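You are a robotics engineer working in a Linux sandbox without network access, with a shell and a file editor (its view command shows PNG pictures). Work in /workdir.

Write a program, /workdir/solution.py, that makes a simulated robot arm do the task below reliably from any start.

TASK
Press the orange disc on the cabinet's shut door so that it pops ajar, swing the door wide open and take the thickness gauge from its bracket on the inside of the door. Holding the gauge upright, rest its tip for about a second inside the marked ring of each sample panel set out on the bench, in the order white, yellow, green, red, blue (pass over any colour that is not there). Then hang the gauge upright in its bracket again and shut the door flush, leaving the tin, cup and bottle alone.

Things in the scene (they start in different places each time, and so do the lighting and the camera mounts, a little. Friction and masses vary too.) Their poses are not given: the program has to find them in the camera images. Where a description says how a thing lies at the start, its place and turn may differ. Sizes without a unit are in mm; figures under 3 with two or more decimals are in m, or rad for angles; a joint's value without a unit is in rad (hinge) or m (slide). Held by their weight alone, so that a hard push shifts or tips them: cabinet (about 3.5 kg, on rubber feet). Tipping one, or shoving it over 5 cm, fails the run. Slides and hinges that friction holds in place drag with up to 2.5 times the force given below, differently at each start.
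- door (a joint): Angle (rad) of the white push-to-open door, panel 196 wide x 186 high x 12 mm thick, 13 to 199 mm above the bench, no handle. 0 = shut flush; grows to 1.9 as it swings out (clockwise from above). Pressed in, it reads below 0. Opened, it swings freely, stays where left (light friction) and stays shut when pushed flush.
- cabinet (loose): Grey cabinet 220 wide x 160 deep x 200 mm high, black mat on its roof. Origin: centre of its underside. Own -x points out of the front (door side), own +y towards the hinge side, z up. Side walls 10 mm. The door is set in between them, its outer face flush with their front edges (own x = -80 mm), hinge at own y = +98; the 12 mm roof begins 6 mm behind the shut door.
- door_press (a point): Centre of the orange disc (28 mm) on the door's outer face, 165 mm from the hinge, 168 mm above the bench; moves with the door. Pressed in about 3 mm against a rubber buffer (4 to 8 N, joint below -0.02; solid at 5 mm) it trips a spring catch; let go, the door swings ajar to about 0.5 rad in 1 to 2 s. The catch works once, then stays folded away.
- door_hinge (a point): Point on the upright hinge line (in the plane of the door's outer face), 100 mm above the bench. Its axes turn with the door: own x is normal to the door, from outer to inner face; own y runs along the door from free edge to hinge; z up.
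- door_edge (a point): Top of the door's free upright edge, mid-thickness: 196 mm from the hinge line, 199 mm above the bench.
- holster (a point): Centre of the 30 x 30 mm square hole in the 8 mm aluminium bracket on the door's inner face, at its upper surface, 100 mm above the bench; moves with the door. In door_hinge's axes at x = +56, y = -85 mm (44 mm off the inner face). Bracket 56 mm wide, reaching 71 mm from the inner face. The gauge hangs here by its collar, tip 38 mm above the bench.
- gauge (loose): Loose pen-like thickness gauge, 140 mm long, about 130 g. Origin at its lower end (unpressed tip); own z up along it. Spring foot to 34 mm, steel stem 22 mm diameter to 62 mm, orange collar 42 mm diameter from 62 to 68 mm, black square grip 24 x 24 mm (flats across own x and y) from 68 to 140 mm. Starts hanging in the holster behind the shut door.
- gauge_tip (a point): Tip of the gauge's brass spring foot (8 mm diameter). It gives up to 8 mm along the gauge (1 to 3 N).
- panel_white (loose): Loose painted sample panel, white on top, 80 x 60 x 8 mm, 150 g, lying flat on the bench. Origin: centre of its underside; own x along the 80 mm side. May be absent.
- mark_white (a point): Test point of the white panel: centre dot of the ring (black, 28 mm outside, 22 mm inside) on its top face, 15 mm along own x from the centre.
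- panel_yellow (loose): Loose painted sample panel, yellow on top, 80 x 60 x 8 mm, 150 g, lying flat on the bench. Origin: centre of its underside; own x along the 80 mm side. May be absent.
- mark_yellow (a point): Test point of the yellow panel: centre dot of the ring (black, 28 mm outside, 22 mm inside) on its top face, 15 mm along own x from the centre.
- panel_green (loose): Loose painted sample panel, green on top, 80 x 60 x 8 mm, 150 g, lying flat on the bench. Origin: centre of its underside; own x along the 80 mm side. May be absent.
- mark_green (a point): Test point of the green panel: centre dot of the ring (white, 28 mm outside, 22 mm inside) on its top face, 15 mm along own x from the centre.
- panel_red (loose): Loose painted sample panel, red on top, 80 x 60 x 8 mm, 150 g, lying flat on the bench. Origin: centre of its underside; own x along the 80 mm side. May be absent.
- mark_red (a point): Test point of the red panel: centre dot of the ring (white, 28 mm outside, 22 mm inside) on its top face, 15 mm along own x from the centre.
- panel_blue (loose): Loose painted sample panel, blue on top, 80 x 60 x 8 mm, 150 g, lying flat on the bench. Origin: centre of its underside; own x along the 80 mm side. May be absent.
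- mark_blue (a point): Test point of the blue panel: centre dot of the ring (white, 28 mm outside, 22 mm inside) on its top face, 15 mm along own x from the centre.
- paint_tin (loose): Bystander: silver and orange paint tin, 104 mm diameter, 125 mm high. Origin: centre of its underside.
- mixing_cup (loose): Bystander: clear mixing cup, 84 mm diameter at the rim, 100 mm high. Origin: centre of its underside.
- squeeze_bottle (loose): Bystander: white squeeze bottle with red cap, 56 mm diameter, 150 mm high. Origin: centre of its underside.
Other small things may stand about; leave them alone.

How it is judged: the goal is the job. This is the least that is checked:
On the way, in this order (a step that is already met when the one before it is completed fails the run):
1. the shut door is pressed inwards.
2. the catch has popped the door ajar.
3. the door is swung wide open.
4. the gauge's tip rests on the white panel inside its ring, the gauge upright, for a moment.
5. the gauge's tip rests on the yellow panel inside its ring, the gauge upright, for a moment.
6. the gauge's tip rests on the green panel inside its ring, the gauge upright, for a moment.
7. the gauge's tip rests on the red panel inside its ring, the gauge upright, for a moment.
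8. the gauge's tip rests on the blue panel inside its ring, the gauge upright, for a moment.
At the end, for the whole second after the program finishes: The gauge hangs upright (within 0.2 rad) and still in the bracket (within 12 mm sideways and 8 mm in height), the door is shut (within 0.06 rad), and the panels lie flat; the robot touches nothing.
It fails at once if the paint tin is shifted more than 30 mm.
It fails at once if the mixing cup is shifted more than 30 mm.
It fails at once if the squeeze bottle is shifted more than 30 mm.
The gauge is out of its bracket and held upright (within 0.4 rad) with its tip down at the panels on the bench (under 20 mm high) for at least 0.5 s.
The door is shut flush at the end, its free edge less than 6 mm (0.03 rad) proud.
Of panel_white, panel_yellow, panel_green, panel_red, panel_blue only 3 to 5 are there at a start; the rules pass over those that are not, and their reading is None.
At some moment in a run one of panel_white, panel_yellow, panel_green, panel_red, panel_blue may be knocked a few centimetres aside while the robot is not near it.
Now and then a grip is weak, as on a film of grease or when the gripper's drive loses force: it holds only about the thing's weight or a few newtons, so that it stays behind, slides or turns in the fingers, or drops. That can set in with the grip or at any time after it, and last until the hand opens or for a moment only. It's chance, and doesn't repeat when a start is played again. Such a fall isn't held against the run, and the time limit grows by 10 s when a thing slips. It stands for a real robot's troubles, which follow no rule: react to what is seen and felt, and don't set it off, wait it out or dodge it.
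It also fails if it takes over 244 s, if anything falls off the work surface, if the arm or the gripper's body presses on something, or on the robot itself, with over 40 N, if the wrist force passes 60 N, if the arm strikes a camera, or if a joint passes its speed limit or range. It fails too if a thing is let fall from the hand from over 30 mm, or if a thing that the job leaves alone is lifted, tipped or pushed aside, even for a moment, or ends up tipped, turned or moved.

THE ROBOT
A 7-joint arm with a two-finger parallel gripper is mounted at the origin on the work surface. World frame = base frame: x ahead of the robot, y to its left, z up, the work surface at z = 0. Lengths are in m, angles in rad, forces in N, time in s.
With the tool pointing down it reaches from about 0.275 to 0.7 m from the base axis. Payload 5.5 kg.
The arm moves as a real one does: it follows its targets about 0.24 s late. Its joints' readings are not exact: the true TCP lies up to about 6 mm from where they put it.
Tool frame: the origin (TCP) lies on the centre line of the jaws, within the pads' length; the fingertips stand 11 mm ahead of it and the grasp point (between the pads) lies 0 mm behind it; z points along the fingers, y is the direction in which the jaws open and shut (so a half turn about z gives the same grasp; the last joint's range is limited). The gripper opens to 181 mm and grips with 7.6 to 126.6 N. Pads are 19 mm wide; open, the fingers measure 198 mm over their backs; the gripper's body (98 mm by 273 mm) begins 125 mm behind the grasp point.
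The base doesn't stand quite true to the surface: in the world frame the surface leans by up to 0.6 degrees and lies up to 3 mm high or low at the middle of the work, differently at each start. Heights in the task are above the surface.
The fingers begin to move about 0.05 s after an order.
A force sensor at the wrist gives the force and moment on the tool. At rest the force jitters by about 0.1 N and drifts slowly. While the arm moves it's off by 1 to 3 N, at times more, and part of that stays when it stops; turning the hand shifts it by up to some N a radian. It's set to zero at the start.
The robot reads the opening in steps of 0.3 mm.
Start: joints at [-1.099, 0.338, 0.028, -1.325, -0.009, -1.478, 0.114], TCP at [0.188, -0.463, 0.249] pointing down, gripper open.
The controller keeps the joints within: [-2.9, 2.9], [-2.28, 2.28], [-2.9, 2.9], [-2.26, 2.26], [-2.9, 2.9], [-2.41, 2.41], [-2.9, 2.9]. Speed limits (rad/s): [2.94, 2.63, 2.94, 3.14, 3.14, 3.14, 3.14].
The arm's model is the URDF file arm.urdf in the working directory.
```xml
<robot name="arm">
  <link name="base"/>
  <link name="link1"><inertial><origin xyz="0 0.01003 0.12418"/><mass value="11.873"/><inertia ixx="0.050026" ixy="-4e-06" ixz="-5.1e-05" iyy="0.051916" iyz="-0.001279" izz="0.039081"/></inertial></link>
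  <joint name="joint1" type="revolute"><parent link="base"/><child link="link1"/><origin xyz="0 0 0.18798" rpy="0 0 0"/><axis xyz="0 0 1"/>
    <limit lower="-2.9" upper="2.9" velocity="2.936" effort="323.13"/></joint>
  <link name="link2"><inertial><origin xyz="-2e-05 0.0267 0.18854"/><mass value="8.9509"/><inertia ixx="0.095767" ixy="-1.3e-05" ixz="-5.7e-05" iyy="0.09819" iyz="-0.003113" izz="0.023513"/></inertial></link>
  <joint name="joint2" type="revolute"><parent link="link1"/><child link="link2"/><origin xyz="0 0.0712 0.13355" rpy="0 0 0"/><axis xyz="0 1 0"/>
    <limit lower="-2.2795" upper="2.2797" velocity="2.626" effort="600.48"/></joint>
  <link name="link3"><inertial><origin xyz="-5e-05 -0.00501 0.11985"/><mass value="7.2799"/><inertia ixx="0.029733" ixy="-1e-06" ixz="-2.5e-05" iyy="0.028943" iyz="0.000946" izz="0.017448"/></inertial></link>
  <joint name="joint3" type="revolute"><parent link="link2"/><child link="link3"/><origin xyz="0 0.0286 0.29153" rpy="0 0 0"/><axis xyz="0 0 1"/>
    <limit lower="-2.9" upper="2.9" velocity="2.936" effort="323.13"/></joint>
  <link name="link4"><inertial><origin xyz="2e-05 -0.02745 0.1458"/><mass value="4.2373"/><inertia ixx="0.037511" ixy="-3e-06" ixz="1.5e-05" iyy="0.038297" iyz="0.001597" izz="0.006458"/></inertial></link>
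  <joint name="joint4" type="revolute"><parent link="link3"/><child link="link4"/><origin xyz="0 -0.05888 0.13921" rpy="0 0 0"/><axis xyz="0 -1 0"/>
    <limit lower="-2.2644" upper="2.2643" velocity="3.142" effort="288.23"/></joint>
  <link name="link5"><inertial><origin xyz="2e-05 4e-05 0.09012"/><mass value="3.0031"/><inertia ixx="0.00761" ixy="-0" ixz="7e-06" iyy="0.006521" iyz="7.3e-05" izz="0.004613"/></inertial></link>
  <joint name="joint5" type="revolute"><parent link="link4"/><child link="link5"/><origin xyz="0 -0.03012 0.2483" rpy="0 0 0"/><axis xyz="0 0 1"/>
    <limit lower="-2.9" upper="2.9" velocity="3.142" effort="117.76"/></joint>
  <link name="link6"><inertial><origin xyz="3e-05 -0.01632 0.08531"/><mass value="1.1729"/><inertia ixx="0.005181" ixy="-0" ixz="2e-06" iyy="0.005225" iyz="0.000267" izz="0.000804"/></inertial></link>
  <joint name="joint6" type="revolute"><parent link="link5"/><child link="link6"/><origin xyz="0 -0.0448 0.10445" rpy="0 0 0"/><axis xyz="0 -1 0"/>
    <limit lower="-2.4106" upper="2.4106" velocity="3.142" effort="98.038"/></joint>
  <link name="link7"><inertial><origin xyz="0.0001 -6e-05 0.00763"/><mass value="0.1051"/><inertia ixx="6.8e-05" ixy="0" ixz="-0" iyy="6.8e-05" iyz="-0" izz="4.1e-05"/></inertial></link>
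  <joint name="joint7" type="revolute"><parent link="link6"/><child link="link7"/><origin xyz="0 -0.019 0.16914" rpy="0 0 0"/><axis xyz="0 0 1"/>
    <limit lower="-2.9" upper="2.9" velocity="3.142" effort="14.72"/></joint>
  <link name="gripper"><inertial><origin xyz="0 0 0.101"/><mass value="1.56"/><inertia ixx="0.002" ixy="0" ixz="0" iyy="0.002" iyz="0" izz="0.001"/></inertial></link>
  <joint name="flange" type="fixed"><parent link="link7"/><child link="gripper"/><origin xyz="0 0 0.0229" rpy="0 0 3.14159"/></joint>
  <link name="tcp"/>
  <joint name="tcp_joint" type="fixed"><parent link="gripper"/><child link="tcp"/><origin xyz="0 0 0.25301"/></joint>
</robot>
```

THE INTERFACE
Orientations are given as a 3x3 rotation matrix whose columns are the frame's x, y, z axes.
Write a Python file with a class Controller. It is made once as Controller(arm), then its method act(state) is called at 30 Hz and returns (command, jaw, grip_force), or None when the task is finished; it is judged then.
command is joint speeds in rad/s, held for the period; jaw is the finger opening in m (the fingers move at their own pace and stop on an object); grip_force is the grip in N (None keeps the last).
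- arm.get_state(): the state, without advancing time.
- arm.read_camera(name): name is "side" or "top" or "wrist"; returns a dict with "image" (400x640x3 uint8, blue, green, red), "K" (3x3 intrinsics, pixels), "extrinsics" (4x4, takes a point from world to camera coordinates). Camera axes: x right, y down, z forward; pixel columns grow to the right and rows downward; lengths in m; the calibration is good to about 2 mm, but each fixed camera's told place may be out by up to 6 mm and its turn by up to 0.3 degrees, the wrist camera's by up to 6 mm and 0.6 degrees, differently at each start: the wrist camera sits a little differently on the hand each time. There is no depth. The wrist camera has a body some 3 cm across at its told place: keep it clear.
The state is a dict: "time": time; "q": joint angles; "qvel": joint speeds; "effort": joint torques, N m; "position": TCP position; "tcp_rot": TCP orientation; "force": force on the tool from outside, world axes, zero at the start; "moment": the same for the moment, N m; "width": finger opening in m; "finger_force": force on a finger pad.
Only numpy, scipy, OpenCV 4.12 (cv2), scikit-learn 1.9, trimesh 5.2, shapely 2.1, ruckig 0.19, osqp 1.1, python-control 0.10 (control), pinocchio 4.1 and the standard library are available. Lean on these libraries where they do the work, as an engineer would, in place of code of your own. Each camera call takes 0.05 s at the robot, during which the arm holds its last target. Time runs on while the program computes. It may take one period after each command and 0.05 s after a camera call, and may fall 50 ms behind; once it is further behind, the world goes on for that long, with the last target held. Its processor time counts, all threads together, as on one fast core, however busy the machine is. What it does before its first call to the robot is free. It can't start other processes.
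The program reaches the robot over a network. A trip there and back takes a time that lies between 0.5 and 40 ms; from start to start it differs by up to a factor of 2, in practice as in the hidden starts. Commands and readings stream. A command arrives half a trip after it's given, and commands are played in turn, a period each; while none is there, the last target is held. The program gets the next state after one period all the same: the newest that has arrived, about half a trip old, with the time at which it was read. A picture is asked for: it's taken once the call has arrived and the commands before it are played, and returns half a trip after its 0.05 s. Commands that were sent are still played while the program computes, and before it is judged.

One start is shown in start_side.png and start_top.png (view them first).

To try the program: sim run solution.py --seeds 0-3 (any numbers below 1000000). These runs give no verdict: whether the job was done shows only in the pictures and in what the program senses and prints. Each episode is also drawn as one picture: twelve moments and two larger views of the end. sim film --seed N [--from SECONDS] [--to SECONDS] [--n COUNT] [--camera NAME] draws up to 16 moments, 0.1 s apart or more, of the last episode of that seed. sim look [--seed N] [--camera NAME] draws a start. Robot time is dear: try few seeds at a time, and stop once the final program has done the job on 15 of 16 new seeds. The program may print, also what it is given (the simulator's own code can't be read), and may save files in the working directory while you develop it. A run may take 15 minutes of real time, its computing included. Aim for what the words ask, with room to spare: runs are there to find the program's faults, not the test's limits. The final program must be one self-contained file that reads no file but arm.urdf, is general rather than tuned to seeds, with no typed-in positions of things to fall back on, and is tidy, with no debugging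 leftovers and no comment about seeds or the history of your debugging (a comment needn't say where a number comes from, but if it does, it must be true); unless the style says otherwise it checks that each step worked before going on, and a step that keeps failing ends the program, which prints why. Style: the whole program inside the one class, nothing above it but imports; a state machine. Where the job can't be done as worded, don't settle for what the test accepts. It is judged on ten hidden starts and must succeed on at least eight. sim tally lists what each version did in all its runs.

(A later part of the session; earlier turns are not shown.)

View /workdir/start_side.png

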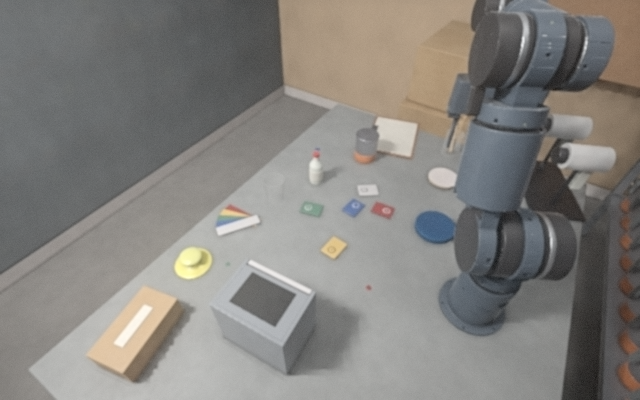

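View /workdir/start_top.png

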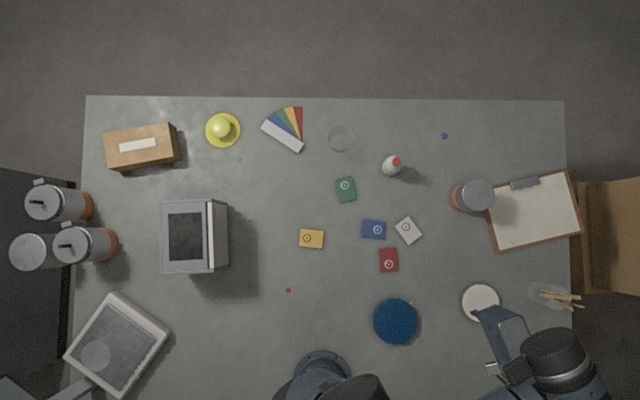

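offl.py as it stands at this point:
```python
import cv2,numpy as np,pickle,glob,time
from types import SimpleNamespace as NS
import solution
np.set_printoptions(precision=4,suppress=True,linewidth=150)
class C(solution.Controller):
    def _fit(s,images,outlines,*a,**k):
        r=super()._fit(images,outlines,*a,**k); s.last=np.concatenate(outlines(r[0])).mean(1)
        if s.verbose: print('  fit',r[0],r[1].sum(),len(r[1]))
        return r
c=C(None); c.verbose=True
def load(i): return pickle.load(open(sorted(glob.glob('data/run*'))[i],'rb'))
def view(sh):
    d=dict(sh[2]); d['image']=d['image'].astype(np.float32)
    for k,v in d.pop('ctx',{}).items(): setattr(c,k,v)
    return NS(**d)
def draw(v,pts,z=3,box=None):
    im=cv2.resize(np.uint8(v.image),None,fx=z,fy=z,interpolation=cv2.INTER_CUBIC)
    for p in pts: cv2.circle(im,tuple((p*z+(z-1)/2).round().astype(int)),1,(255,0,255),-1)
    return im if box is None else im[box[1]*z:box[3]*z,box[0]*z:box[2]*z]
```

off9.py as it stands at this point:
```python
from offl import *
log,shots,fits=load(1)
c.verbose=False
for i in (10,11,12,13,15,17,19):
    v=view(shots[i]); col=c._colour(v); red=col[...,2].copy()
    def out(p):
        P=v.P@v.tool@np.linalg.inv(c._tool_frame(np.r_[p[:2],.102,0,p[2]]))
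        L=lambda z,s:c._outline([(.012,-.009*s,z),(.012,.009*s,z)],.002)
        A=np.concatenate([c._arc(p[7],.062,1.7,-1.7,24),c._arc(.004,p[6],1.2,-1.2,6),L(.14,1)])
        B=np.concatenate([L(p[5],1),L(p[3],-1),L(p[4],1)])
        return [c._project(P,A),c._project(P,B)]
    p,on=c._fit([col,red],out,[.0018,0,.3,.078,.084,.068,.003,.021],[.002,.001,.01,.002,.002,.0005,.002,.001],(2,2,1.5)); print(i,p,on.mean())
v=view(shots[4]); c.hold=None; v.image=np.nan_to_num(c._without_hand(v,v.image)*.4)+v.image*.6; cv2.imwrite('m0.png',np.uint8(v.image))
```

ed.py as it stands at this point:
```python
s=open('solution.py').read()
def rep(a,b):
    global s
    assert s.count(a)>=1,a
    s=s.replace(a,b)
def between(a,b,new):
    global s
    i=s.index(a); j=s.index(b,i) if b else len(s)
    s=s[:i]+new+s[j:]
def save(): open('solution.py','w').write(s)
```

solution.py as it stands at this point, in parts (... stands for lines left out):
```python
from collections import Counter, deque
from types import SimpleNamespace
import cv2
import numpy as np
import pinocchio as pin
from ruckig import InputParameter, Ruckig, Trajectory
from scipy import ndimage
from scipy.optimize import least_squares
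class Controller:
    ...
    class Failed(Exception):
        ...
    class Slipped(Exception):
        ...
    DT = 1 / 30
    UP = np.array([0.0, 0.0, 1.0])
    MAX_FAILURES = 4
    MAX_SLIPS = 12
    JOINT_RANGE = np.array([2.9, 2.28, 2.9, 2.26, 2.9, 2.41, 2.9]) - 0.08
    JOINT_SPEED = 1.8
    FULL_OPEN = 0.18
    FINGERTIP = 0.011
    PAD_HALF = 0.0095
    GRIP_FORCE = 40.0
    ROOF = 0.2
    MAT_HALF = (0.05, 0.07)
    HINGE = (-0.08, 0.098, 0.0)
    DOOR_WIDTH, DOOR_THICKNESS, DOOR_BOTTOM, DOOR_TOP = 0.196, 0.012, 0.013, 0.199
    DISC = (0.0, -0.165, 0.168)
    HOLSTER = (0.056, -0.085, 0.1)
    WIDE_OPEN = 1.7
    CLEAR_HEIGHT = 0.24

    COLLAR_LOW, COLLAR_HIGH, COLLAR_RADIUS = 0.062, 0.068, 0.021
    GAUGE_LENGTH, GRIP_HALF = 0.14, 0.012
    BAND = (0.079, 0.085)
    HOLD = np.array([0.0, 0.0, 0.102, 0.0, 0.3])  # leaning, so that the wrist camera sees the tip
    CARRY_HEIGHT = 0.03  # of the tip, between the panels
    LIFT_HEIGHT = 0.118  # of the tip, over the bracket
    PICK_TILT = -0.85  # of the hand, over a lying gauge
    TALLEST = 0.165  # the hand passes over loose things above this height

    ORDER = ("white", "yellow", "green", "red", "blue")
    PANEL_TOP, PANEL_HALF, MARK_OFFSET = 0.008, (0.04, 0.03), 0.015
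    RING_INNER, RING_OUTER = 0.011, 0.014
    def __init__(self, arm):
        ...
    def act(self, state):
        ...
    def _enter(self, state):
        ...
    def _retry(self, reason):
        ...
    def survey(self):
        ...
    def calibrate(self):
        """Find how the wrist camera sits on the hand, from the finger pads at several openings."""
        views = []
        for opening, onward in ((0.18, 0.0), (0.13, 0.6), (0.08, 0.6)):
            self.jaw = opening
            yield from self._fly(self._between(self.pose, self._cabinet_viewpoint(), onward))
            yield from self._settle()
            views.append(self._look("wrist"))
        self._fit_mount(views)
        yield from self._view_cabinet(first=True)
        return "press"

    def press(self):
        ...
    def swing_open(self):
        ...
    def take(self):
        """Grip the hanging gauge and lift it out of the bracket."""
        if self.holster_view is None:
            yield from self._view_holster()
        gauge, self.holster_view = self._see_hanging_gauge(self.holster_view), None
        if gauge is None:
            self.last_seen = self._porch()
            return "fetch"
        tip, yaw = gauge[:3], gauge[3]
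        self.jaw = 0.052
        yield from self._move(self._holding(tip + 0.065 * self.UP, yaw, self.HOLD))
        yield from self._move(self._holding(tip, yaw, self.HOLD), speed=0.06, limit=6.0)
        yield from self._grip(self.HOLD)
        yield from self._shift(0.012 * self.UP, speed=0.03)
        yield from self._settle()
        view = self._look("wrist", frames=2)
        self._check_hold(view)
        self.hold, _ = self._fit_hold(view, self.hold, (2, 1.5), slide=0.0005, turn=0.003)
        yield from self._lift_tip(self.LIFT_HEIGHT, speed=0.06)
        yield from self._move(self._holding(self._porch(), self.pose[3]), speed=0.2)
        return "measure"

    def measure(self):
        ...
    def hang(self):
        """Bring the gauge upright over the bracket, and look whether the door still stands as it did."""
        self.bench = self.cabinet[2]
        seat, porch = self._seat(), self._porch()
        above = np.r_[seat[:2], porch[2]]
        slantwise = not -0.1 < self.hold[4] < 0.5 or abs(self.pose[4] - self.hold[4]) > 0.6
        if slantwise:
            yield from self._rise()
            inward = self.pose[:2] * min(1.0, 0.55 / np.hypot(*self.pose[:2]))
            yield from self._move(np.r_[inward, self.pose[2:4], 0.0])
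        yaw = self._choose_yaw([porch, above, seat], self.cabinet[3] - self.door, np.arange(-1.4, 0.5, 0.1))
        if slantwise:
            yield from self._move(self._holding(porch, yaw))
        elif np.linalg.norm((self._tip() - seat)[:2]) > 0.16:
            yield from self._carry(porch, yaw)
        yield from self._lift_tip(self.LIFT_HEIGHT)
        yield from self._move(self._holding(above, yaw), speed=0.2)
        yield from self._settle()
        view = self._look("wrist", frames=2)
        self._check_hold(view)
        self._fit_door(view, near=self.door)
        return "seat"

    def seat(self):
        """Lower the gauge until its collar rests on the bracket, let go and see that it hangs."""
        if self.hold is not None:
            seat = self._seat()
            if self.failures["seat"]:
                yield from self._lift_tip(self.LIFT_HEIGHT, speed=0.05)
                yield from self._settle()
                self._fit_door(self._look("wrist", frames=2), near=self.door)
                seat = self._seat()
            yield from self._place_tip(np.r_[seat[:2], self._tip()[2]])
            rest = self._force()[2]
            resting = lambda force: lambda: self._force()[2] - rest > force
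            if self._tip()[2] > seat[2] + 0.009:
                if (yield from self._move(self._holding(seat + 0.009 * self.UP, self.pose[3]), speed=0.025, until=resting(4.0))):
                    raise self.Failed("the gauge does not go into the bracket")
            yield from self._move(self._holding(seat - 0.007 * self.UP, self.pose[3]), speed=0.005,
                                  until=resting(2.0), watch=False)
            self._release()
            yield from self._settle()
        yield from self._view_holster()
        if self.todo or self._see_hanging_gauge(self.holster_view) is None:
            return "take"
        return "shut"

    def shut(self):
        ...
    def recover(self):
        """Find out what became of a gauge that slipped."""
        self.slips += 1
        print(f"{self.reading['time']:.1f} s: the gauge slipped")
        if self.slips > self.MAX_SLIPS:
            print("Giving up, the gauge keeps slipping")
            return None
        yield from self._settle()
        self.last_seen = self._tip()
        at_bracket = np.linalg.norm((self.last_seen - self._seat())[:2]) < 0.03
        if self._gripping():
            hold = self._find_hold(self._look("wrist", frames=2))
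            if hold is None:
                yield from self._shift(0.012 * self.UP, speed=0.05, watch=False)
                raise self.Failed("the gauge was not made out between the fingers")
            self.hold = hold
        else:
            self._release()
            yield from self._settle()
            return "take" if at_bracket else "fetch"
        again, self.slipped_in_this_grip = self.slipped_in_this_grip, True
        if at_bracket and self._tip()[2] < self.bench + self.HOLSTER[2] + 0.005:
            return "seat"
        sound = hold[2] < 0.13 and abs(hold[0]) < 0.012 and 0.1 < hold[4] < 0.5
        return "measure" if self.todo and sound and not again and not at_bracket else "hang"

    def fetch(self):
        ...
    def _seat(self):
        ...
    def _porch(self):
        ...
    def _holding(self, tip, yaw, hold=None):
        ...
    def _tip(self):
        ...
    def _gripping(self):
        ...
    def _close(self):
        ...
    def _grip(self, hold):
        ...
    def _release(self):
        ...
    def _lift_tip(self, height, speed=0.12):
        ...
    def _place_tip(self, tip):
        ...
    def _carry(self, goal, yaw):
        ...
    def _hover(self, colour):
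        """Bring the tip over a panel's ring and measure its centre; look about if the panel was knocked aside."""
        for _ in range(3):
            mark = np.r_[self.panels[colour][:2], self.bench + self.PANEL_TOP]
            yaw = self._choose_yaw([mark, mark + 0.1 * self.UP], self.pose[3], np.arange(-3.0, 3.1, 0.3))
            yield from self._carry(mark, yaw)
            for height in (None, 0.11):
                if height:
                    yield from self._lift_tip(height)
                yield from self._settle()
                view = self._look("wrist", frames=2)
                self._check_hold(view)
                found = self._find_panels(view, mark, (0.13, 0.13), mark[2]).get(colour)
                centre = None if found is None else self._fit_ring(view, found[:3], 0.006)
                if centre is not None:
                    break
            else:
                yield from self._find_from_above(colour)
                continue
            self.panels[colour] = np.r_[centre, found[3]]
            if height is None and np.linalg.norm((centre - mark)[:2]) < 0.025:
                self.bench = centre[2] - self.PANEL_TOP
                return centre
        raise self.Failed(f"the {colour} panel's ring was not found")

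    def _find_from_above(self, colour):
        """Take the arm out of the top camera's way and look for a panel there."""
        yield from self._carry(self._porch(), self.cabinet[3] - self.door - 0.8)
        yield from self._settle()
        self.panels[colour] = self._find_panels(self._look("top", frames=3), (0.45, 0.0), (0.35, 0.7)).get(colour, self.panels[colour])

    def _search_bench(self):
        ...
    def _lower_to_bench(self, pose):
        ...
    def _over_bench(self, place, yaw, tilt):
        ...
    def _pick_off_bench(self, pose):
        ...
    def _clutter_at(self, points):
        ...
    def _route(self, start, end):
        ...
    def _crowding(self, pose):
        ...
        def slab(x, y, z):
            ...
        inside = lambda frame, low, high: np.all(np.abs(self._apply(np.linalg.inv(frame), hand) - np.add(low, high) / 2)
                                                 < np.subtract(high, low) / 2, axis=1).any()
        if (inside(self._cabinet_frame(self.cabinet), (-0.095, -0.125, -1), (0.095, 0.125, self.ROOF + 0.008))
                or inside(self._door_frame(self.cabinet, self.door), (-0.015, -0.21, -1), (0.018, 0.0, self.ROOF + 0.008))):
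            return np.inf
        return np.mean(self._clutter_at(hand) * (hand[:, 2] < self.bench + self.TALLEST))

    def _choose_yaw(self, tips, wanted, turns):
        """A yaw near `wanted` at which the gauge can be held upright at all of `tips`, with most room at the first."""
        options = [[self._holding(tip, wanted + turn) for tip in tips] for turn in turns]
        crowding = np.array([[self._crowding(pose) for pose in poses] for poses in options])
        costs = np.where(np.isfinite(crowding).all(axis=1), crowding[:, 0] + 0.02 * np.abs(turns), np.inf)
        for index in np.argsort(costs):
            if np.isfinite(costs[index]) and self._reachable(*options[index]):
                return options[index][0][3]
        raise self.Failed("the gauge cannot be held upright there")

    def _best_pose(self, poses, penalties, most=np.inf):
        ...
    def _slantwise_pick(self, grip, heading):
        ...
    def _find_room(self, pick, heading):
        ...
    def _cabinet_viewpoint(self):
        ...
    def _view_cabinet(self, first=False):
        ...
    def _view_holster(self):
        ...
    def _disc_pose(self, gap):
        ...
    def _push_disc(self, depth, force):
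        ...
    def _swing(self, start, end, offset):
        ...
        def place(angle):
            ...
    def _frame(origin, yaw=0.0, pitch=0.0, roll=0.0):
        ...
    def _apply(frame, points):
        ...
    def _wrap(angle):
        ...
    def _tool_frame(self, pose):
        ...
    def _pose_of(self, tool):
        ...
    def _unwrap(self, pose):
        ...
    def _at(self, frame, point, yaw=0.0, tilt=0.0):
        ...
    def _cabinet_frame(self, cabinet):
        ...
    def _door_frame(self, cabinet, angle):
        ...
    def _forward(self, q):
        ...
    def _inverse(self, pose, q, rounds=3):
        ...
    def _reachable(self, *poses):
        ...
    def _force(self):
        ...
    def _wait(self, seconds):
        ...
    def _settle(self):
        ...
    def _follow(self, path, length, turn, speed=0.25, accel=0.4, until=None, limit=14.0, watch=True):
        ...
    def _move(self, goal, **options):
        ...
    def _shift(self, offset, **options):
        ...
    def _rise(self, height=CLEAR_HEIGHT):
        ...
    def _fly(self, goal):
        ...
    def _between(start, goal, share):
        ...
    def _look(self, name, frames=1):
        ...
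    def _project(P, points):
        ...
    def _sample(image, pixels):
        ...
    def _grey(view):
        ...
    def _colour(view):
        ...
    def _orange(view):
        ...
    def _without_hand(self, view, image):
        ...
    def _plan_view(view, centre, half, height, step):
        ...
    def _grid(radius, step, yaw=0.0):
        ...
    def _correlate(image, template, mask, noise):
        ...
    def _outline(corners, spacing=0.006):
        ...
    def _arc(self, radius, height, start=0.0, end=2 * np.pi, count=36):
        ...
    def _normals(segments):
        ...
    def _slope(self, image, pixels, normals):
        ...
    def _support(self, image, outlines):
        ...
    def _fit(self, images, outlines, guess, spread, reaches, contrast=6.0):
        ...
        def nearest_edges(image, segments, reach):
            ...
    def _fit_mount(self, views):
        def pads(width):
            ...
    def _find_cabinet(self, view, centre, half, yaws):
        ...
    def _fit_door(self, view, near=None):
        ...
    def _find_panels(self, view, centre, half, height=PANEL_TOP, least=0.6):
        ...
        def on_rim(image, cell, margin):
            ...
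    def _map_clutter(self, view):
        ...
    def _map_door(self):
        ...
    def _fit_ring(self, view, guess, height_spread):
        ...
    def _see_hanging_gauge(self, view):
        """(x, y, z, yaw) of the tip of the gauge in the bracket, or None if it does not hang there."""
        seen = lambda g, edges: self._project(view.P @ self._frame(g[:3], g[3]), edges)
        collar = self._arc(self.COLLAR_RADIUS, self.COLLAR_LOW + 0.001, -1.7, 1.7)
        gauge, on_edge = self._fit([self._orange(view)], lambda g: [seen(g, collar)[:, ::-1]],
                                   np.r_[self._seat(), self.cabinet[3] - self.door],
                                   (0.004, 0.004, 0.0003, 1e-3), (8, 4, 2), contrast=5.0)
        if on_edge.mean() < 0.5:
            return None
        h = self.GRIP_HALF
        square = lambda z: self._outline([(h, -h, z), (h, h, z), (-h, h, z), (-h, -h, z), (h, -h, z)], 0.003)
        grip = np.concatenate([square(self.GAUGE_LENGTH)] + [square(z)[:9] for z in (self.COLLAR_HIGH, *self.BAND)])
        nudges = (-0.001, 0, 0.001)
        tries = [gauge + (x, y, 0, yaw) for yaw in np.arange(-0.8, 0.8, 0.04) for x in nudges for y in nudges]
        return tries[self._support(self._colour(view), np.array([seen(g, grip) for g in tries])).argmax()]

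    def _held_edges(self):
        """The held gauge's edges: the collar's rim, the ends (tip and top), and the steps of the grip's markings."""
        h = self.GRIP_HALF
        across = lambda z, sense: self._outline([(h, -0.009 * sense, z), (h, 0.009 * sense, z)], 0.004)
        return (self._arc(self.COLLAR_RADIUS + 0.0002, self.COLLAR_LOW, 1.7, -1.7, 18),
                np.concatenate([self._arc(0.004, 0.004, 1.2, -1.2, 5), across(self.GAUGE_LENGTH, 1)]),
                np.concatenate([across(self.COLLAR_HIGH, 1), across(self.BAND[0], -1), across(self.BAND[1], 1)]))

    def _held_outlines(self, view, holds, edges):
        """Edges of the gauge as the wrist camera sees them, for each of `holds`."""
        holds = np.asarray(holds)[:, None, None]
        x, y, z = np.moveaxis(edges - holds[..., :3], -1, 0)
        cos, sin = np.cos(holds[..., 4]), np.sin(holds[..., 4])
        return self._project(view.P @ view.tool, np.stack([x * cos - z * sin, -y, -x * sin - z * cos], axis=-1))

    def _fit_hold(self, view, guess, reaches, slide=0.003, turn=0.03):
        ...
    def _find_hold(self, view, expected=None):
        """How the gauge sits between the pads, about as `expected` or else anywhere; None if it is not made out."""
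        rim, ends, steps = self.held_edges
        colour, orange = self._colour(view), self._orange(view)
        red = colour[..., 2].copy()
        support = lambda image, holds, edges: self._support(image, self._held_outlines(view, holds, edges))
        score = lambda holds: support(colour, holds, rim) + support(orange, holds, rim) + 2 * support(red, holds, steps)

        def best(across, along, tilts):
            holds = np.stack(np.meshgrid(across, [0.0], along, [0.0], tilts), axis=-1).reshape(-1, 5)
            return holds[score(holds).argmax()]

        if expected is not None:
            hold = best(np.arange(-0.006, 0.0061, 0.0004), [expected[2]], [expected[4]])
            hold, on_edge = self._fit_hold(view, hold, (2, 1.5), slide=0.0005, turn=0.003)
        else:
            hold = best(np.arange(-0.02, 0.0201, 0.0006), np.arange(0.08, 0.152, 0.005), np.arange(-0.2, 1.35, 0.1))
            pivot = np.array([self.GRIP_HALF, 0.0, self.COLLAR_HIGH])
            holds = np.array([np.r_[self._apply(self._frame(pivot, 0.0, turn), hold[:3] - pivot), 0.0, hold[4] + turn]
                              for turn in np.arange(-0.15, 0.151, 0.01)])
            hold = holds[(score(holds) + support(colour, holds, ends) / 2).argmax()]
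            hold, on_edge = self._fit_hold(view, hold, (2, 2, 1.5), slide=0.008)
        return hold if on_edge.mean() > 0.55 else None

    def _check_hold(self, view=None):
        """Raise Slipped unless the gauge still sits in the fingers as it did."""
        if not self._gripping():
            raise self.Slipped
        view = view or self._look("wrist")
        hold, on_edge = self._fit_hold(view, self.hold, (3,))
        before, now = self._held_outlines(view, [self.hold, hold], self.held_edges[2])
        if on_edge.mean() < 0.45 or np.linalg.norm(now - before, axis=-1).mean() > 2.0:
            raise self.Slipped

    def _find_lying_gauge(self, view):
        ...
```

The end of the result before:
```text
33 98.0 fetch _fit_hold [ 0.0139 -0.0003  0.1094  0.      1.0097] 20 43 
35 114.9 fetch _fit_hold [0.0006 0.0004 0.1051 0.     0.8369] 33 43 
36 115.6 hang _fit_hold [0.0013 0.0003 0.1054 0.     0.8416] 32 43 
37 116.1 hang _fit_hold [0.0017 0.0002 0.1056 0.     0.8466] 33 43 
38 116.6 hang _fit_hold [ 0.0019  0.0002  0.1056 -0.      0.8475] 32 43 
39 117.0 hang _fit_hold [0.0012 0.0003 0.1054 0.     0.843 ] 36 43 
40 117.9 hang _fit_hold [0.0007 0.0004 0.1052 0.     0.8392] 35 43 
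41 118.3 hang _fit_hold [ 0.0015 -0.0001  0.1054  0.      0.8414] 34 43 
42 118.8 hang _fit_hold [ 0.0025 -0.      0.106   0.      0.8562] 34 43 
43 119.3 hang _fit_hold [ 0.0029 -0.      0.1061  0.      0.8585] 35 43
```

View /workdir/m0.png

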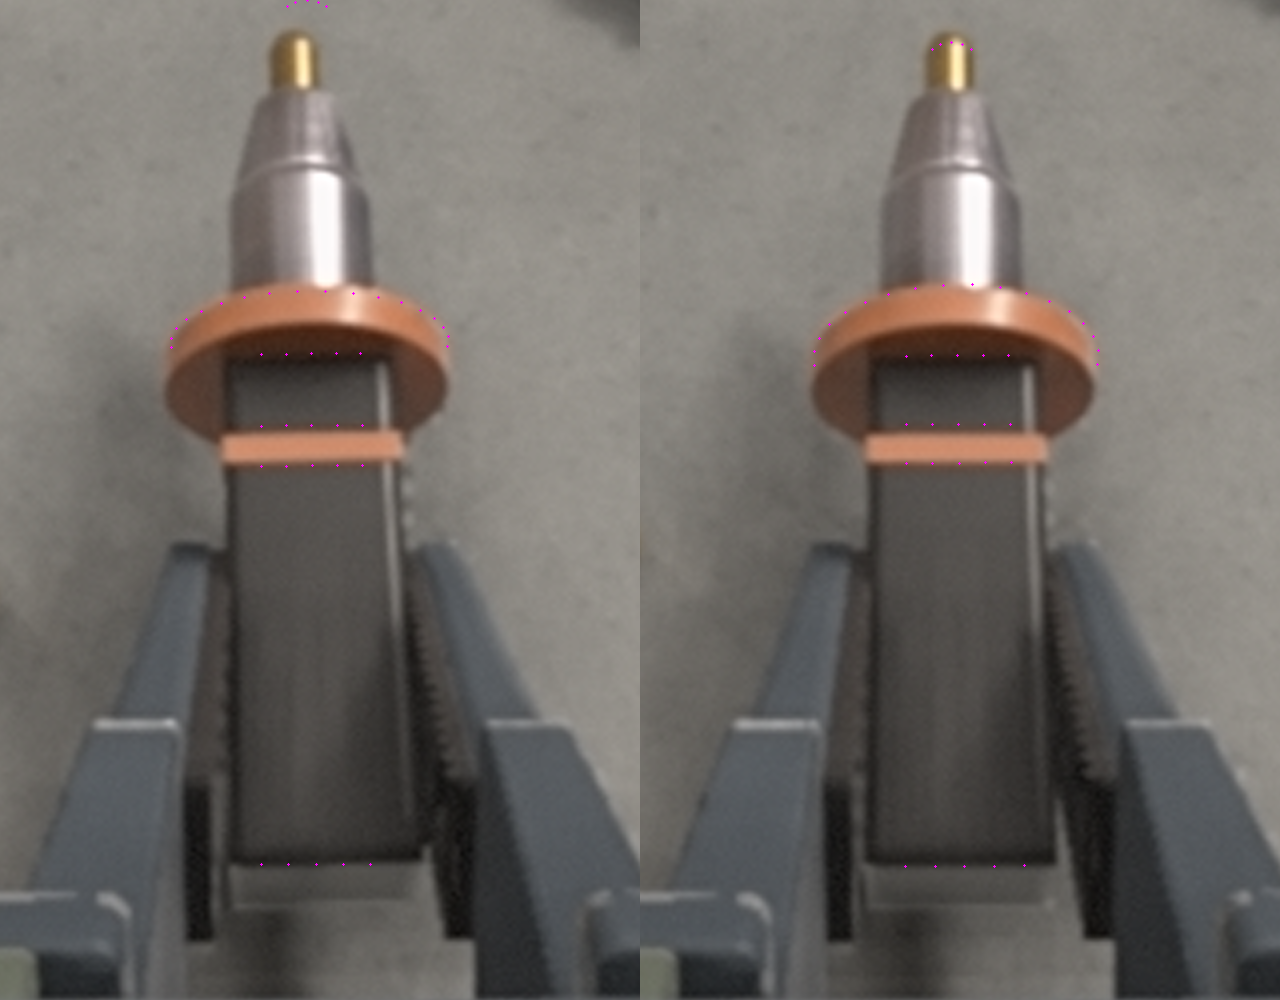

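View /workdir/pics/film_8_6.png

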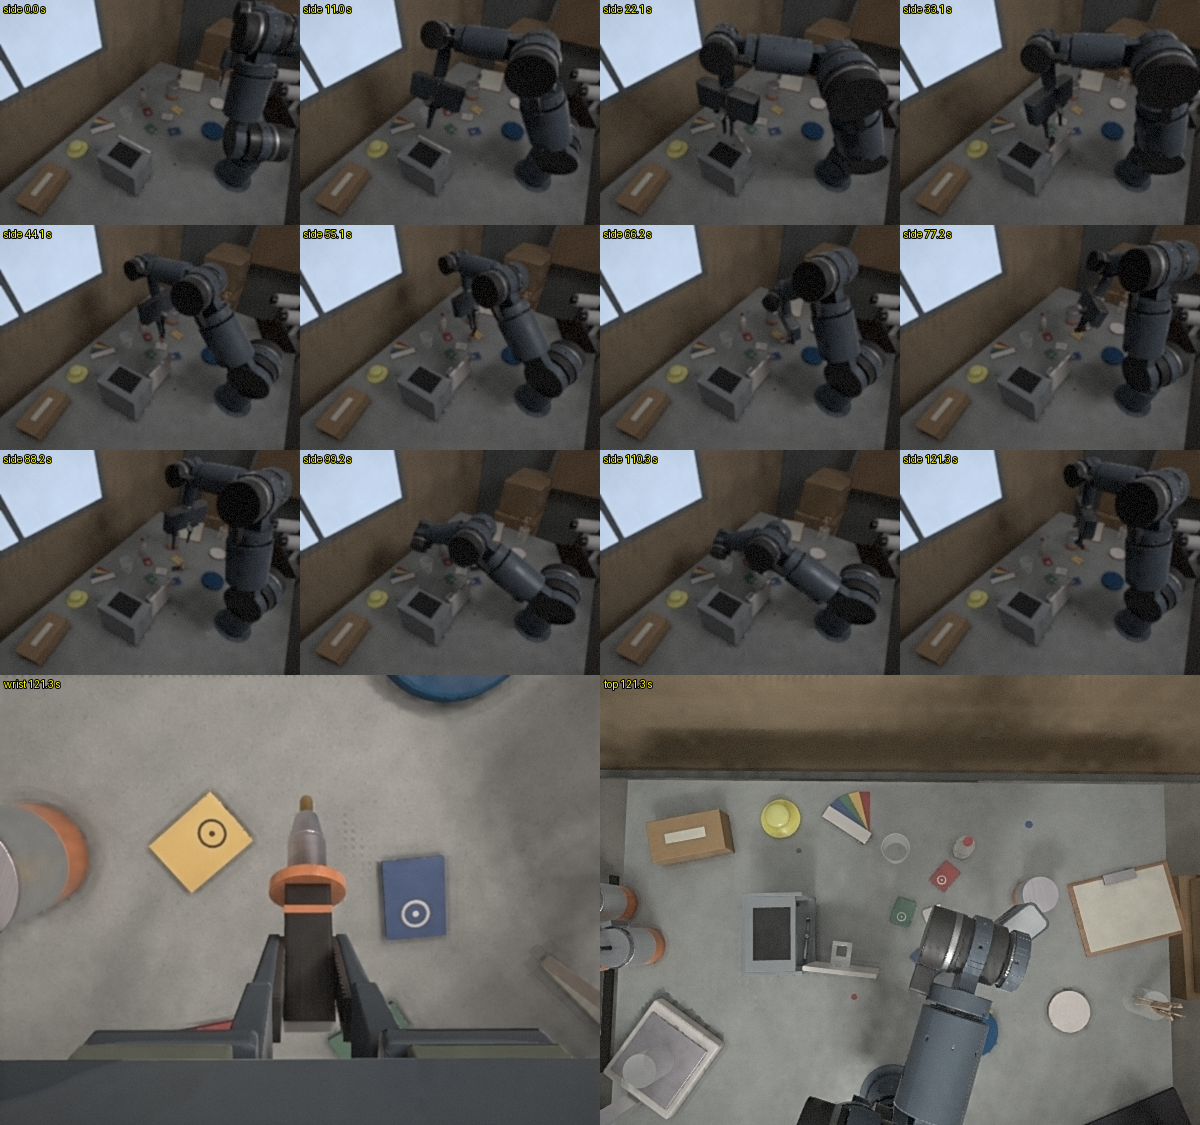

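```bash
cd /workdir; cat > off9.py <<'E'
from offl import *
c.verbose=False
runs=sorted(glob.glob('data/run*'))
A=load(-1)[1]; B=load(1)[1]
items=[(A[i],[.0006,.0004,.105,.84]) for i in (33,35,38,41,43)]+[(B[i],[.002,0,.102,.305]) for i in (12,13,15,17)]+[(A[i],[.0017,0,.102,.3]) for i in (18,20,27,28)]
V=[view(s) for s,_ in items]; ims=[]
for v in V: col=c._colour(v); ims+=[col,col[...,2].copy()]
a=np.linspace(1.2,-1.2,6); tip=c._outline(np.c_[np.cos(a)*np.cos(.75),np.sin(a),1-np.cos(a)*np.sin(.75)]*.004,1)
def out(p):
    R=[]; g=p[:6]
    L=lambda z,s,x=.012:c._outline([(x,-.009*s,z),(x,.009*s,z)],.002)
    E1=np.concatenate([c._arc(g[4],.062,1.7,-1.7,24),tip,L(.14,1)]); E2=np.concatenate([L(g[0],1),L(g[1],-1,g[3]),L(g[2],1,g[5])])
    for k,v in enumerate(V):
        h=p[6+4*k:10+4*k]; h=np.r_[h[:3],0,h[3]]
        R+=[c._held_outlines(v,[h],E1)[0],c._held_outlines(v,[h],E2)[0]]
    return R
p,on=c._fit(ims,out,np.r_[[.068,.08,.085,.0125,.021,.0122],np.ravel([h for _,h in items])],np.r_[[.001]*6,np.ravel([[.003,.001,.003 if h[3]>.5 else .0007,.02 if h[3]>.5 else .005] for _,h in items])],(3,3,2,1.5))
print(p[:6]*1e3,p[6:].reshape(-1,4),on.mean(),sep='\n')
E
python off9.py
```

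```text
[67.8022 81.339  85.29   13.8448 21.3906 13.0258]
[[-0.0003 -0.0003  0.1046  0.8206]
 [-0.0003  0.0003  0.1045  0.8197]
 [ 0.0002  0.0005  0.1047  0.8244]
 [ 0.0025  0.0004  0.1059  0.8552]
 [ 0.0031  0.      0.1061  0.8523]
 [ 0.0023 -0.0003  0.1014  0.3137]
 [ 0.003  -0.0001  0.1032  0.2979]
 [ 0.0025 -0.0001  0.1019  0.3103]
 [ 0.0024 -0.0001  0.1016  0.3128]
 [ 0.0016 -0.      0.1012  0.3031]
 [ 0.0016 -0.      0.1012  0.3017]
 [ 0.0016 -0.      0.1012  0.3048]
 [ 0.0016  0.      0.1012  0.3027]]
0.927536231884058
```

```bash
cd /workdir; python - <<'E'
from ed import *
rep("    BAND = (0.079, 0.085)","    BAND = (0.0812, 0.0852)  # heights of the orange band round the grip, as seen in the wrist pictures")
between('''        h = self.GRIP_HALF
        across = lambda z, sense''',"    def _held_outlines",'''        across = lambda x, z, sense: self._outline([(x, -0.009 * sense, z), (x, 0.009 * sense, z)], 0.004)
        tip = self._apply(self._frame((0, 0, 0.004), pitch=0.75), self._arc(0.004, 0.0, 1.2, -1.2, 5))
        return (self._arc(self.COLLAR_RADIUS + 0.0003, self.COLLAR_LOW, 1.7, -1.7, 18),
                np.concatenate([tip, across(self.GRIP_HALF, self.GAUGE_LENGTH, 1)]),
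                np.concatenate([across(self.GRIP_HALF, self.COLLAR_HIGH, 1),
                                across(0.0137, self.BAND[0], -1), across(0.013, self.BAND[1], 1)]))

''')
between("        if expected is not None:\n","    def _check_hold",'''        if expected is not None:
            fits = [self._fit_hold(view, best(np.arange(-0.006, 0.0061, 0.0004), [expected[2]], [expected[4]]),
                                   (2, 1.5), slide=0.0005, turn=0.003)]
        else:
            rough = np.array([best(np.arange(-0.02, 0.0201, 0.0006), np.arange(0.08, 0.152, 0.005), [tilt])
                              for tilt in np.arange(-0.2, 1.35, 0.1)])
            pivot, fits = np.array([self.GRIP_HALF, 0.0, self.COLLAR_HIGH]), []
            for hold in rough[np.argsort(-score(rough))[:4]]:
                holds = np.array([np.r_[self._apply(self._frame(pivot, 0.0, turn), hold[:3] - pivot), 0.0, hold[4] + turn]
                                  for turn in np.arange(-0.1, 0.101, 0.01)])
                fits.append(self._fit_hold(view, holds[(score(holds) + support(colour, holds, ends)).argmax()],
                                           (3, 2, 1.5), slide=0.008))
        hold, on_edge = max(fits, key=lambda fit: (score([fit[0]]) + support(colour, [fit[0]], ends))[0])
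        return hold if on_edge.mean() > 0.55 else None

''')
between("        seat, porch = self._seat(), self._porch()\n","        yield from self._settle()\n        view = self._look(\"wrist\", frames=2)\n        self._check_hold(view)\n        self._fit_door",'''        seat, porch = self._seat(), self._porch()
        above, facing = np.r_[seat[:2], porch[2]], self.cabinet[3] - self.door
        if not -0.1 < self.hold[4] < 0.5 or abs(self.pose[4] - self.hold[4]) > 0.6:
            yield from self._rise()
            inward = self.pose[:2] * min(1.0, 0.55 / np.hypot(*self.pose[:2]))
            yield from self._move(np.r_[inward, self.pose[2:4], 0.0])
            yield from self._move(self._unwrap(np.r_[porch[:2], self.CLEAR_HEIGHT, facing - 0.8, 0.0]))
        else:
            if np.linalg.norm((self._tip() - seat)[:2]) > 0.16:
                yield from self._carry(porch, self._choose_yaw([porch], facing))
            yield from self._lift_tip(self.LIFT_HEIGHT)
        yield from self._move(self._holding(above, self._choose_yaw([above, seat], facing, np.arange(-1.5, 0.5, 0.1))), speed=0.2)
''')
rep("def _choose_yaw(self, tips, wanted, turns):","def _choose_yaw(self, tips, wanted, turns=np.arange(-3.0, 3.1, 0.3)):")
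rep("self.pose[3], np.arange(-3.0, 3.1, 0.3))","self.pose[3])")
rep("        yield from self._move(self._holding(self._porch(), self.pose[3]), speed=0.2)","        porch = self._porch()\n        yield from self._move(self._holding(porch, self._choose_yaw([porch], yaw)), speed=0.2)")
rep("self._carry(self._porch(), self.cabinet[3] - self.door - 0.8)","self._carry(self._porch(), self._choose_yaw([self._porch()], self.pose[3]))")
rep('''                self._release()
                raise self.Failed("the gauge was not made out between the fingers")
            self.slipped''','''                yield from self._lower_to_bench(slantwise)
                self._release()
                raise self.Failed("the gauge was not made out between the fingers")
            self.slipped''')
save()
E
cat > off12.py <<'E'
from offl import *
c.verbose=False
A=load(-1)[1]; B=load(1)[1]
for s in [A[i] for i in (33,35,38,41,43,18,20,27,28)]+[B[i] for i in range(9,20)]:
    v=view(s); t=time.time(); print(c._find_hold(v),round(time.time()-t,1))
E
python off12.py
cat > dry.py <<'E'
# kinematic dry run of the motion states with perception replaced by the truth
from offl import *
import sys,collections
class D(solution.Controller):
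    def _look(s,*a,**k): return NS()
    def _fit_door(s,v,near=None): s.door={'press':.5,'shut':0.}.get(s.state,s.door)
    def _see_hanging_gauge(s,v): return np.r_[s._seat(),s.cabinet[3]-s.door+s.gy]
    def _find_hold(s,v,e=None): return e if e is not None else np.array([0,0,.105,0,.84])
    def _fit_hold(s,v,h,*a,**k): return h,None
    def _check_hold(s,v=None): pass
    def _gripping(s): return True
    def _push_disc(s,depth,force):
        yield from s._move(s._disc_pose(.04)+[0,0,.06,0,0]); yield from s._move(s._disc_pose(.04)); yield from s._move(s._disc_pose(-.005))
    def calibrate(s):
        yield from s._view_cabinet(); return 'press'
    def survey(s): yield from s._wait(.1); return 'calibrate'
    def measure(s):
        m=s.panels[s.todo[0]][:3]; yaw=s._choose_yaw([m,m+.1*s.UP],s.pose[3]); yield from s._carry(m,yaw); yield from s._place_tip(m); s.todo.pop(0)
        if s.drop and len(s.todo)==1:
            s.drop=False; s.last_seen=m; s._release(); return 'fetch'
        return 'measure' if s.todo else 'hang'
    def _find_lying_gauge(s,v): return s.lying
    def _find_room(s,pick,heading):
        t=time.time(); p=super()._find_room(pick,heading); s.tr=time.time()-t; s.lying=(p[:3],heading+p[3]-pick[3]); return p
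    def _retry(s,r): s.fail=(s.state,str(r),sys.exc_info()[2].tb_next.tb_lineno,s.pose); s._enter(None)
R=load(-1); v=view(R[1][0]); c.panels=c._find_panels(v,(.45,0),(.35,.7)); clut=c._map_clutter(v); clut.cells[int(.9/.004):]=0
import io,contextlib
for k in range(int(sys.argv[1]),int(sys.argv[2])):
    rng=np.random.default_rng(k); d=D(None); r,b=rng.choice([.54,.6,.67]),rng.choice([.38,.6,.85])
    d.cabinet=np.array([r*np.cos(b),r*np.sin(b),0,1.571+rng.choice([-.28,0,.28])]); d.gy=rng.uniform(-.4,.4); d.drop=k%2; d.fail=None; d.tr=0
    d.clutter=NS(cells=clut.cells.copy(),corner=clut.corner,step=clut.step)
    pol=lambda r,b:np.array([r*np.cos(b),r*np.sin(b),.008,0])
    d.panels={n:pol(rng.choice([.41,.55,.71]),rng.uniform(-.8,.1)) for n in d.ORDER[:3]}; d.todo=list(d.panels)
    d.lying=(pol(rng.uniform(.33,.68),rng.uniform(-.8,.1))[:3],rng.uniform(0,6.28)); ly=d.lying
    q=np.array([-1.099,.338,.028,-1.325,-.009,-1.478,.114]); t=0; qs=[]; ps=[]
    with contextlib.redirect_stdout(io.StringIO()):
      while 1:
        o=d.act(dict(time=t,q=q,position=d._forward(q)[:3,3],force=np.zeros(3),width=d.jaw))
        if o is None: break
        q=q+o[0]/30; t+=1/30; qs.append(q); ps.append(d.pose)
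    qs=np.array(qs); ps=np.array(ps)
    print(k,d.cabinet,round(t),'q4',qs[:,3].min().round(2),qs[:,3].max().round(2),'q6',qs[:,5].min().round(2),qs[:,5].max().round(2),'v',(abs(np.diff(qs,axis=0)).max()*30).round(1),'rmin',np.hypot(ps[:,0],ps[:,1]).min().round(2),round(d.tr,1),d.fail or '',ly if d.fail and k%2 else '',flush=True)
E
for i in 0 1 2 3; do OMP_NUM_THREADS=1 python dry.py $((i*15)) $((i*15+15)) > dry$i.txt 2>&1 & done; wait; cat dry?.txt
```

```text
[-0.0007 -0.0004  0.1044  0.      0.8172] 1.3
[-0.0006  0.0004  0.1043  0.      0.816 ] 1.3
[0.0003 0.0003 0.1048 0.     0.8242] 1.5
[0.0025 0.0004 0.1059 0.     0.8554] 1.5
[0.0026 0.     0.1059 0.     0.8517] 1.4
[ 0.0008 -0.0001  0.1001  0.      0.2992] 1.3
[-0.0004  0.      0.0984  0.      0.2936] 1.3
[-0.0012 -0.      0.097   0.      0.2885] 1.3
[-0.0005 -0.      0.0982  0.      0.2937] 1.3
[ 0.0036 -0.      0.1033 -0.      0.3218] 1.5
[ 0.0059 -0.0002  0.1062  0.      0.3441] 1.4
[ 0.0018 -0.0002  0.1008  0.      0.3118] 1.5
[ 0.0009 -0.0003  0.0994  0.      0.3106] 1.3
[ 0.0052 -0.0002  0.1064  0.      0.3113] 1.3
[ 0.0016 -0.0003  0.1011  0.      0.2869] 1.4
[ 0.0028 -0.0002  0.1023  0.      0.3131] 1.3
[0.0144 0.0001 0.1163 0.     0.3935] 1.4
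[ 0.0017 -0.0001  0.1007  0.      0.3114] 1.3
[ 0.0139 -0.0001  0.1156  0.      0.3966] 1.4
[ 0.0003 -0.0003  0.0984  0.      0.3097] 1.4
0 [0.553  0.3783 0.     1.571 ] 79 q4 -1.71 -0.46 q6 -1.97 -0.98 v 1.2 rmin 0.39 0  
1 [0.4952 0.3388 0.     1.851 ] 79 q4 -1.87 -0.6 q6 -1.88 -0.83 v 1.8 rmin 0.41 0.2 ('hang', 'the gauge cannot be held upright there', 242, array([ 0.6054,  0.1007,  0.24  , -0.649 ,  0.    ])) (array([ 0.4513, -0.1423,  0.008 ]), 0.17307123116646936)
2 [0.6222 0.2485 0.     1.291 ] 77 q4 -1.74 -0.5 q6 -2.02 -1.23 v 1.2 rmin 0.41 0  
3 [0.6222 0.2485 0.     1.291 ] 136 q4 -2.08 -0.43 q6 -2.19 -0.72 v 1.8 rmin 0.39 0.3  
4 [0.4422 0.5034 0.     1.851 ] 79 q4 -1.86 -0.42 q6 -2.02 -0.81 v 1.1 rmin 0.43 0  
5 [0.4422 0.5034 0.     1.291 ] 42 q4 -1.76 0.07 q6 -2.09 -0.93 v 1.8 rmin 0.41 0 ('fetch', 'the arm is at the end of its reach', 319, array([ 0.6245, -0.3055,  0.24  ,  1.0604,  0.1985])) (array([ 0.2516, -0.2373,  0.008 ]), 6.274826002608648)
6 [0.4952 0.3388 0.     1.571 ] 75 q4 -1.89 -0.54 q6 -1.97 -1.21 v 1.0 rmin 0.36 0  
7 [0.553  0.3783 0.     1.851 ] 9 q4 -1.33 0.05 q6 -2.07 -1.48 v 1.8 rmin 0.5 0 ('press', 'the arm is at the end of its reach', 163, array([ 0.6671,  0.2239,  0.2357, -1.2906,  0.4   ])) (array([ 0.6153, -0.051 ,  0.008 ]), 2.9386315038585664)
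8 [0.6222 0.2485 0.     1.291 ] 74 q4 -1.74 -0.51 q6 -1.96 -1.23 v 0.9 rmin 0.41 0  
9 [0.396  0.4508 0.     1.851 ] 137 q4 -1.87 -0.5 q6 -2.27 -0.95 v 1.8 rmin 0.36 0.2  
10 [0.4422 0.5034 0.     1.291 ] 79 q4 -1.79 -0.8 q6 -1.73 -0.93 v 1.1 rmin 0.36 0  
11 [0.5015 0.2003 0.     1.851 ] 42 q4 -1.63 -0.48 q6 -2.06 -1.05 v 1.1 rmin 0.48 0 ('fetch', 'the gauge lies where the hand cannot get at it', 334, array([0.5497, 0.0195, 0.24  , 0.0354, 0.    ])) (array([0.3749, 0.0201, 0.008 ]), 3.905428962761284)
12 [0.5572 0.2226 0.     1.851 ] 8 q4 -1.33 -0.07 q6 -2.07 -1.48 v 1.8 rmin 0.5 0 ('press', 'the arm is at the end of its reach', 163, array([ 0.6672,  0.0827,  0.2256, -1.2906,  0.4   ])) 
13 [0.4422 0.5034 0.     1.851 ] 142 q4 -2.16 -0.38 q6 -2.18 -0.7 v 1.8 rmin 0.33 0.3  
14 [0.3564 0.4057 0.     1.571 ] 73 q4 -2.09 -0.81 q6 -1.77 -1.07 v 1.0 rmin 0.26 0  
15 [0.4422 0.5034 0.     1.851 ] 142 q4 -2.07 -0.38 q6 -2.18 -0.74 v 1.8 rmin 0.4 0.3  
16 [0.4952 0.3388 0.     1.851 ] 77 q4 -1.73 -0.59 q6 -1.96 -1.23 v 1.1 rmin 0.41 0  
17 [0.4422 0.5034 0.     1.291 ] 137 q4 -1.79 -0.8 q6 -1.84 -0.93 v 1.8 rmin 0.38 0.2  
18 [0.553  0.3783 0.     1.291 ] 78 q4 -1.8 -0.71 q6 -1.86 -0.94 v 1.1 rmin 0.39 0  
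19 [0.4952 0.3388 0.     1.571 ] 140 q4 -1.89 -0.58 q6 -2.22 -0.81 v 1.8 rmin 0.36 0.3  
20 [0.6222 0.2485 0.     1.291 ] 75 q4 -1.74 -0.53 q6 -1.93 -1.23 v 0.9 rmin 0.41 0  
21 [0.3564 0.4057 0.     1.571 ] 137 q4 -2.12 -0.8 q6 -2.07 -0.7 v 1.8 rmin 0.26 0.3  
22 [0.553  0.3783 0.     1.571 ] 74 q4 -1.71 -0.46 q6 -1.97 -1.24 v 1.0 rmin 0.41 0  
23 [0.3564 0.4057 0.     1.571 ] 138 q4 -2.09 -0.8 q6 -2.07 -0.74 v 1.8 rmin 0.26 0.3  
24 [0.5572 0.2226 0.     1.851 ] 8 q4 -1.33 -0.07 q6 -2.07 -1.48 v 1.8 rmin 0.5 0 ('press', 'the arm is at the end of its reach', 163, array([ 0.6672,  0.0827,  0.2256, -1.2906,  0.4   ])) 
25 [0.5572 0.2226 0.     1.851 ] 8 q4 -1.33 -0.07 q6 -2.07 -1.48 v 1.8 rmin 0.5 0 ('press', 'the arm is at the end of its reach', 163, array([ 0.6672,  0.0827,  0.2256, -1.2906,  0.4   ])) (array([ 0.4666, -0.3858,  0.008 ]), 1.4178438595196439)
26 [0.553  0.3783 0.     1.571 ] 76 q4 -1.71 -0.46 q6 -1.97 -0.98 v 1.1 rmin 0.41 0  
27 [0.3564 0.4057 0.     1.291 ] 141 q4 -2.09 -0.62 q6 -1.97 -0.89 v 1.8 rmin 0.26 0.3  
28 [0.396  0.4508 0.     1.291 ] 78 q4 -1.96 -0.78 q6 -1.64 -0.9 v 1.0 rmin 0.32 0  
29 [0.6222 0.2485 0.     1.571 ] 12 q4 -1.33 0.11 q6 -2.12 -1.48 v 1.8 rmin 0.5 0 ('swing_open', 'the arm is at the end of its reach', 174, array([ 0.682 ,  0.1417,  0.2453, -1.4478,  0.0088])) (array([ 0.3296, -0.3253,  0.008 ]), 1.4959697186921772)
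30 [0.5015 0.2003 0.     1.851 ] 33 q4 -1.54 -0.48 q6 -1.95 -1.28 v 1.1 rmin 0.48 0 ('measure', 'the gauge cannot be held upright there', 18, array([ 0.5306, -0.1449,  0.11  ,  1.0248,  0.3   ])) 
31 [0.396  0.4508 0.     1.571 ] 120 q4 -1.96 -0.76 q6 -1.99 -1.09 v 1.4 rmin 0.32 0  
32 [0.6222 0.2485 0.     1.851 ] 4 q4 -1.33 0.12 q6 -2.21 -1.48 v 1.8 rmin 0.5 0 ('press', 'the arm is at the end of its reach', 162, array([ 0.6376,  0.2031,  0.2978, -1.2906,  0.1098])) 
33 [0.553  0.3783 0.     1.571 ] 142 q4 -1.76 -0.46 q6 -2.13 -0.87 v 1.8 rmin 0.42 0.3  
34 [0.5015 0.2003 0.     1.291 ] 74 q4 -2.04 -0.73 q6 -1.83 -1.19 v 1.0 rmin 0.29 0  
35 [0.4457 0.3049 0.     1.851 ] 141 q4 -1.87 -0.46 q6 -2.33 -0.95 v 1.8 rmin 0.36 0.3  
36 [0.5572 0.2226 0.     1.571 ] 74 q4 -1.77 -0.51 q6 -1.96 -0.95 v 1.3 rmin 0.4 0  
37 [0.3564 0.4057 0.     1.571 ] 53 q4 -2.22 -0.83 q6 -1.76 -1.07 v 1.6 rmin 0.3 0.5 ('fetch', 'the arm is at the end of its reach', 337, array([ 0.3283, -0.2455,  0.24  , -1.3728, -0.6   ])) (array([ 0.2839, -0.209 ,  0.008 ]), 0.6802571536888488)
38 [0.4457 0.3049 0.     1.291 ] 75 q4 -2.09 -0.84 q6 -1.69 -1.05 v 1.0 rmin 0.26 0  
39 [0.553  0.3783 0.     1.291 ] 148 q4 -2.03 -0.18 q6 -2.22 -0.74 v 1.8 rmin 0.39 0.3  
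40 [0.396  0.4508 0.     1.291 ] 81 q4 -1.96 -0.86 q6 -1.66 -0.73 v 0.9 rmin 0.32 0  
41 [0.396  0.4508 0.     1.851 ] 118 q4 -1.87 -0.5 q6 -2.27 -1.12 v 1.8 rmin 0.36 0  
42 [0.3564 0.4057 0.     1.571 ] 73 q4 -2.09 -0.86 q6 -1.74 -1.07 v 1.0 rmin 0.26 0  
43 [0.4952 0.3388 0.     1.571 ] 134 q4 -1.97 -0.49 q6 -2.22 -0.76 v 1.8 rmin 0.36 0.4  
44 [0.6222 0.2485 0.     1.851 ] 4 q4 -1.33 0.12 q6 -2.21 -1.48 v 1.8 rmin 0.5 0 ('press', 'the arm is at the end of its reach', 162, array([ 0.6376,  0.2031,  0.2978, -1.2906,  0.1098])) 
45 [0.553  0.3783 0.     1.851 ] 9 q4 -1.33 0.05 q6 -2.07 -1.48 v 1.8 rmin 0.5 0 ('press', 'the arm is at the end of its reach', 163, array([ 0.6671,  0.2239,  0.2357, -1.2906,  0.4   ])) (array([ 0.4887, -0.2255,  0.008 ]), 4.21561604197413)
46 [0.396  0.4508 0.     1.291 ] 77 q4 -1.96 -0.99 q6 -1.61 -0.9 v 1.0 rmin 0.32 0  
47 [0.3564 0.4057 0.     1.571 ] 144 q4 -2.09 -0.79 q6 -1.93 -0.82 v 1.8 rmin 0.26 0.3  
48 [0.4457 0.3049 0.     1.571 ] 75 q4 -2.02 -0.79 q6 -1.82 -0.89 v 1.1 rmin 0.3 0  
49 [0.4457 0.3049 0.     1.851 ] 39 q4 -1.71 0.01 q6 -2.04 -1.24 v 1.8 rmin 0.42 0 ('fetch', 'the arm is at the end of its reach', 319, array([ 0.4968, -0.4992,  0.24  ,  0.8399,  0.2609])) (array([ 0.6393, -0.2273,  0.008 ]), 0.7012505692378964)
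50 [0.4422 0.5034 0.     1.851 ] 79 q4 -1.7 -0.42 q6 -1.99 -1.0 v 1.3 rmin 0.4 0  
51 [0.396  0.4508 0.     1.851 ] 42 q4 -1.73 -0.01 q6 -2.04 -1.23 v 1.8 rmin 0.4 0 ('fetch', 'the arm is at the end of its reach', 319, array([ 0.5751, -0.3977,  0.24  , -2.1964,  0.2257])) (array([ 0.5354, -0.2393,  0.008 ]), 3.0887146879442233)
52 [0.553  0.3783 0.     1.291 ] 78 q4 -1.8 -0.71 q6 -1.86 -1.12 v 0.9 rmin 0.39 0  
53 [0.6222 0.2485 0.     1.851 ] 4 q4 -1.33 0.12 q6 -2.21 -1.48 v 1.8 rmin 0.5 0 ('press', 'the arm is at the end of its reach', 162, array([ 0.6376,  0.2031,  0.2978, -1.2906,  0.1098])) (array([0.5693, 0.0562, 0.008 ]), 4.828008544964743)
54 [0.5015 0.2003 0.     1.291 ] 73 q4 -2.04 -0.69 q6 -1.74 -0.94 v 1.0 rmin 0.29 0  
55 [0.4422 0.5034 0.     1.851 ] 143 q4 -1.87 -0.38 q6 -2.18 -0.63 v 1.8 rmin 0.43 0.3  
56 [0.396  0.4508 0.     1.571 ] 75 q4 -1.96 -0.91 q6 -1.8 -1.09 v 0.9 rmin 0.32 0  
57 [0.3564 0.4057 0.     1.851 ] 139 q4 -2.01 -0.74 q6 -2.21 -0.95 v 1.8 rmin 0.3 0.2  
58 [0.5572 0.2226 0.     1.571 ] 78 q4 -1.77 -0.53 q6 -1.93 -0.92 v 1.1 rmin 0.4 0  
59 [0.553  0.3783 0.     1.851 ] 9 q4 -1.33 0.05 q6 -2.07 -1.48 v 1.8 rmin 0.5 0 ('press', 'the arm is at the end of its reach', 163, array([ 0.6671,  0.2239,  0.2357, -1.2906,  0.4   ])) (array([ 0.5099, -0.4353,  0.008 ]), 5.8687721689928605)
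```

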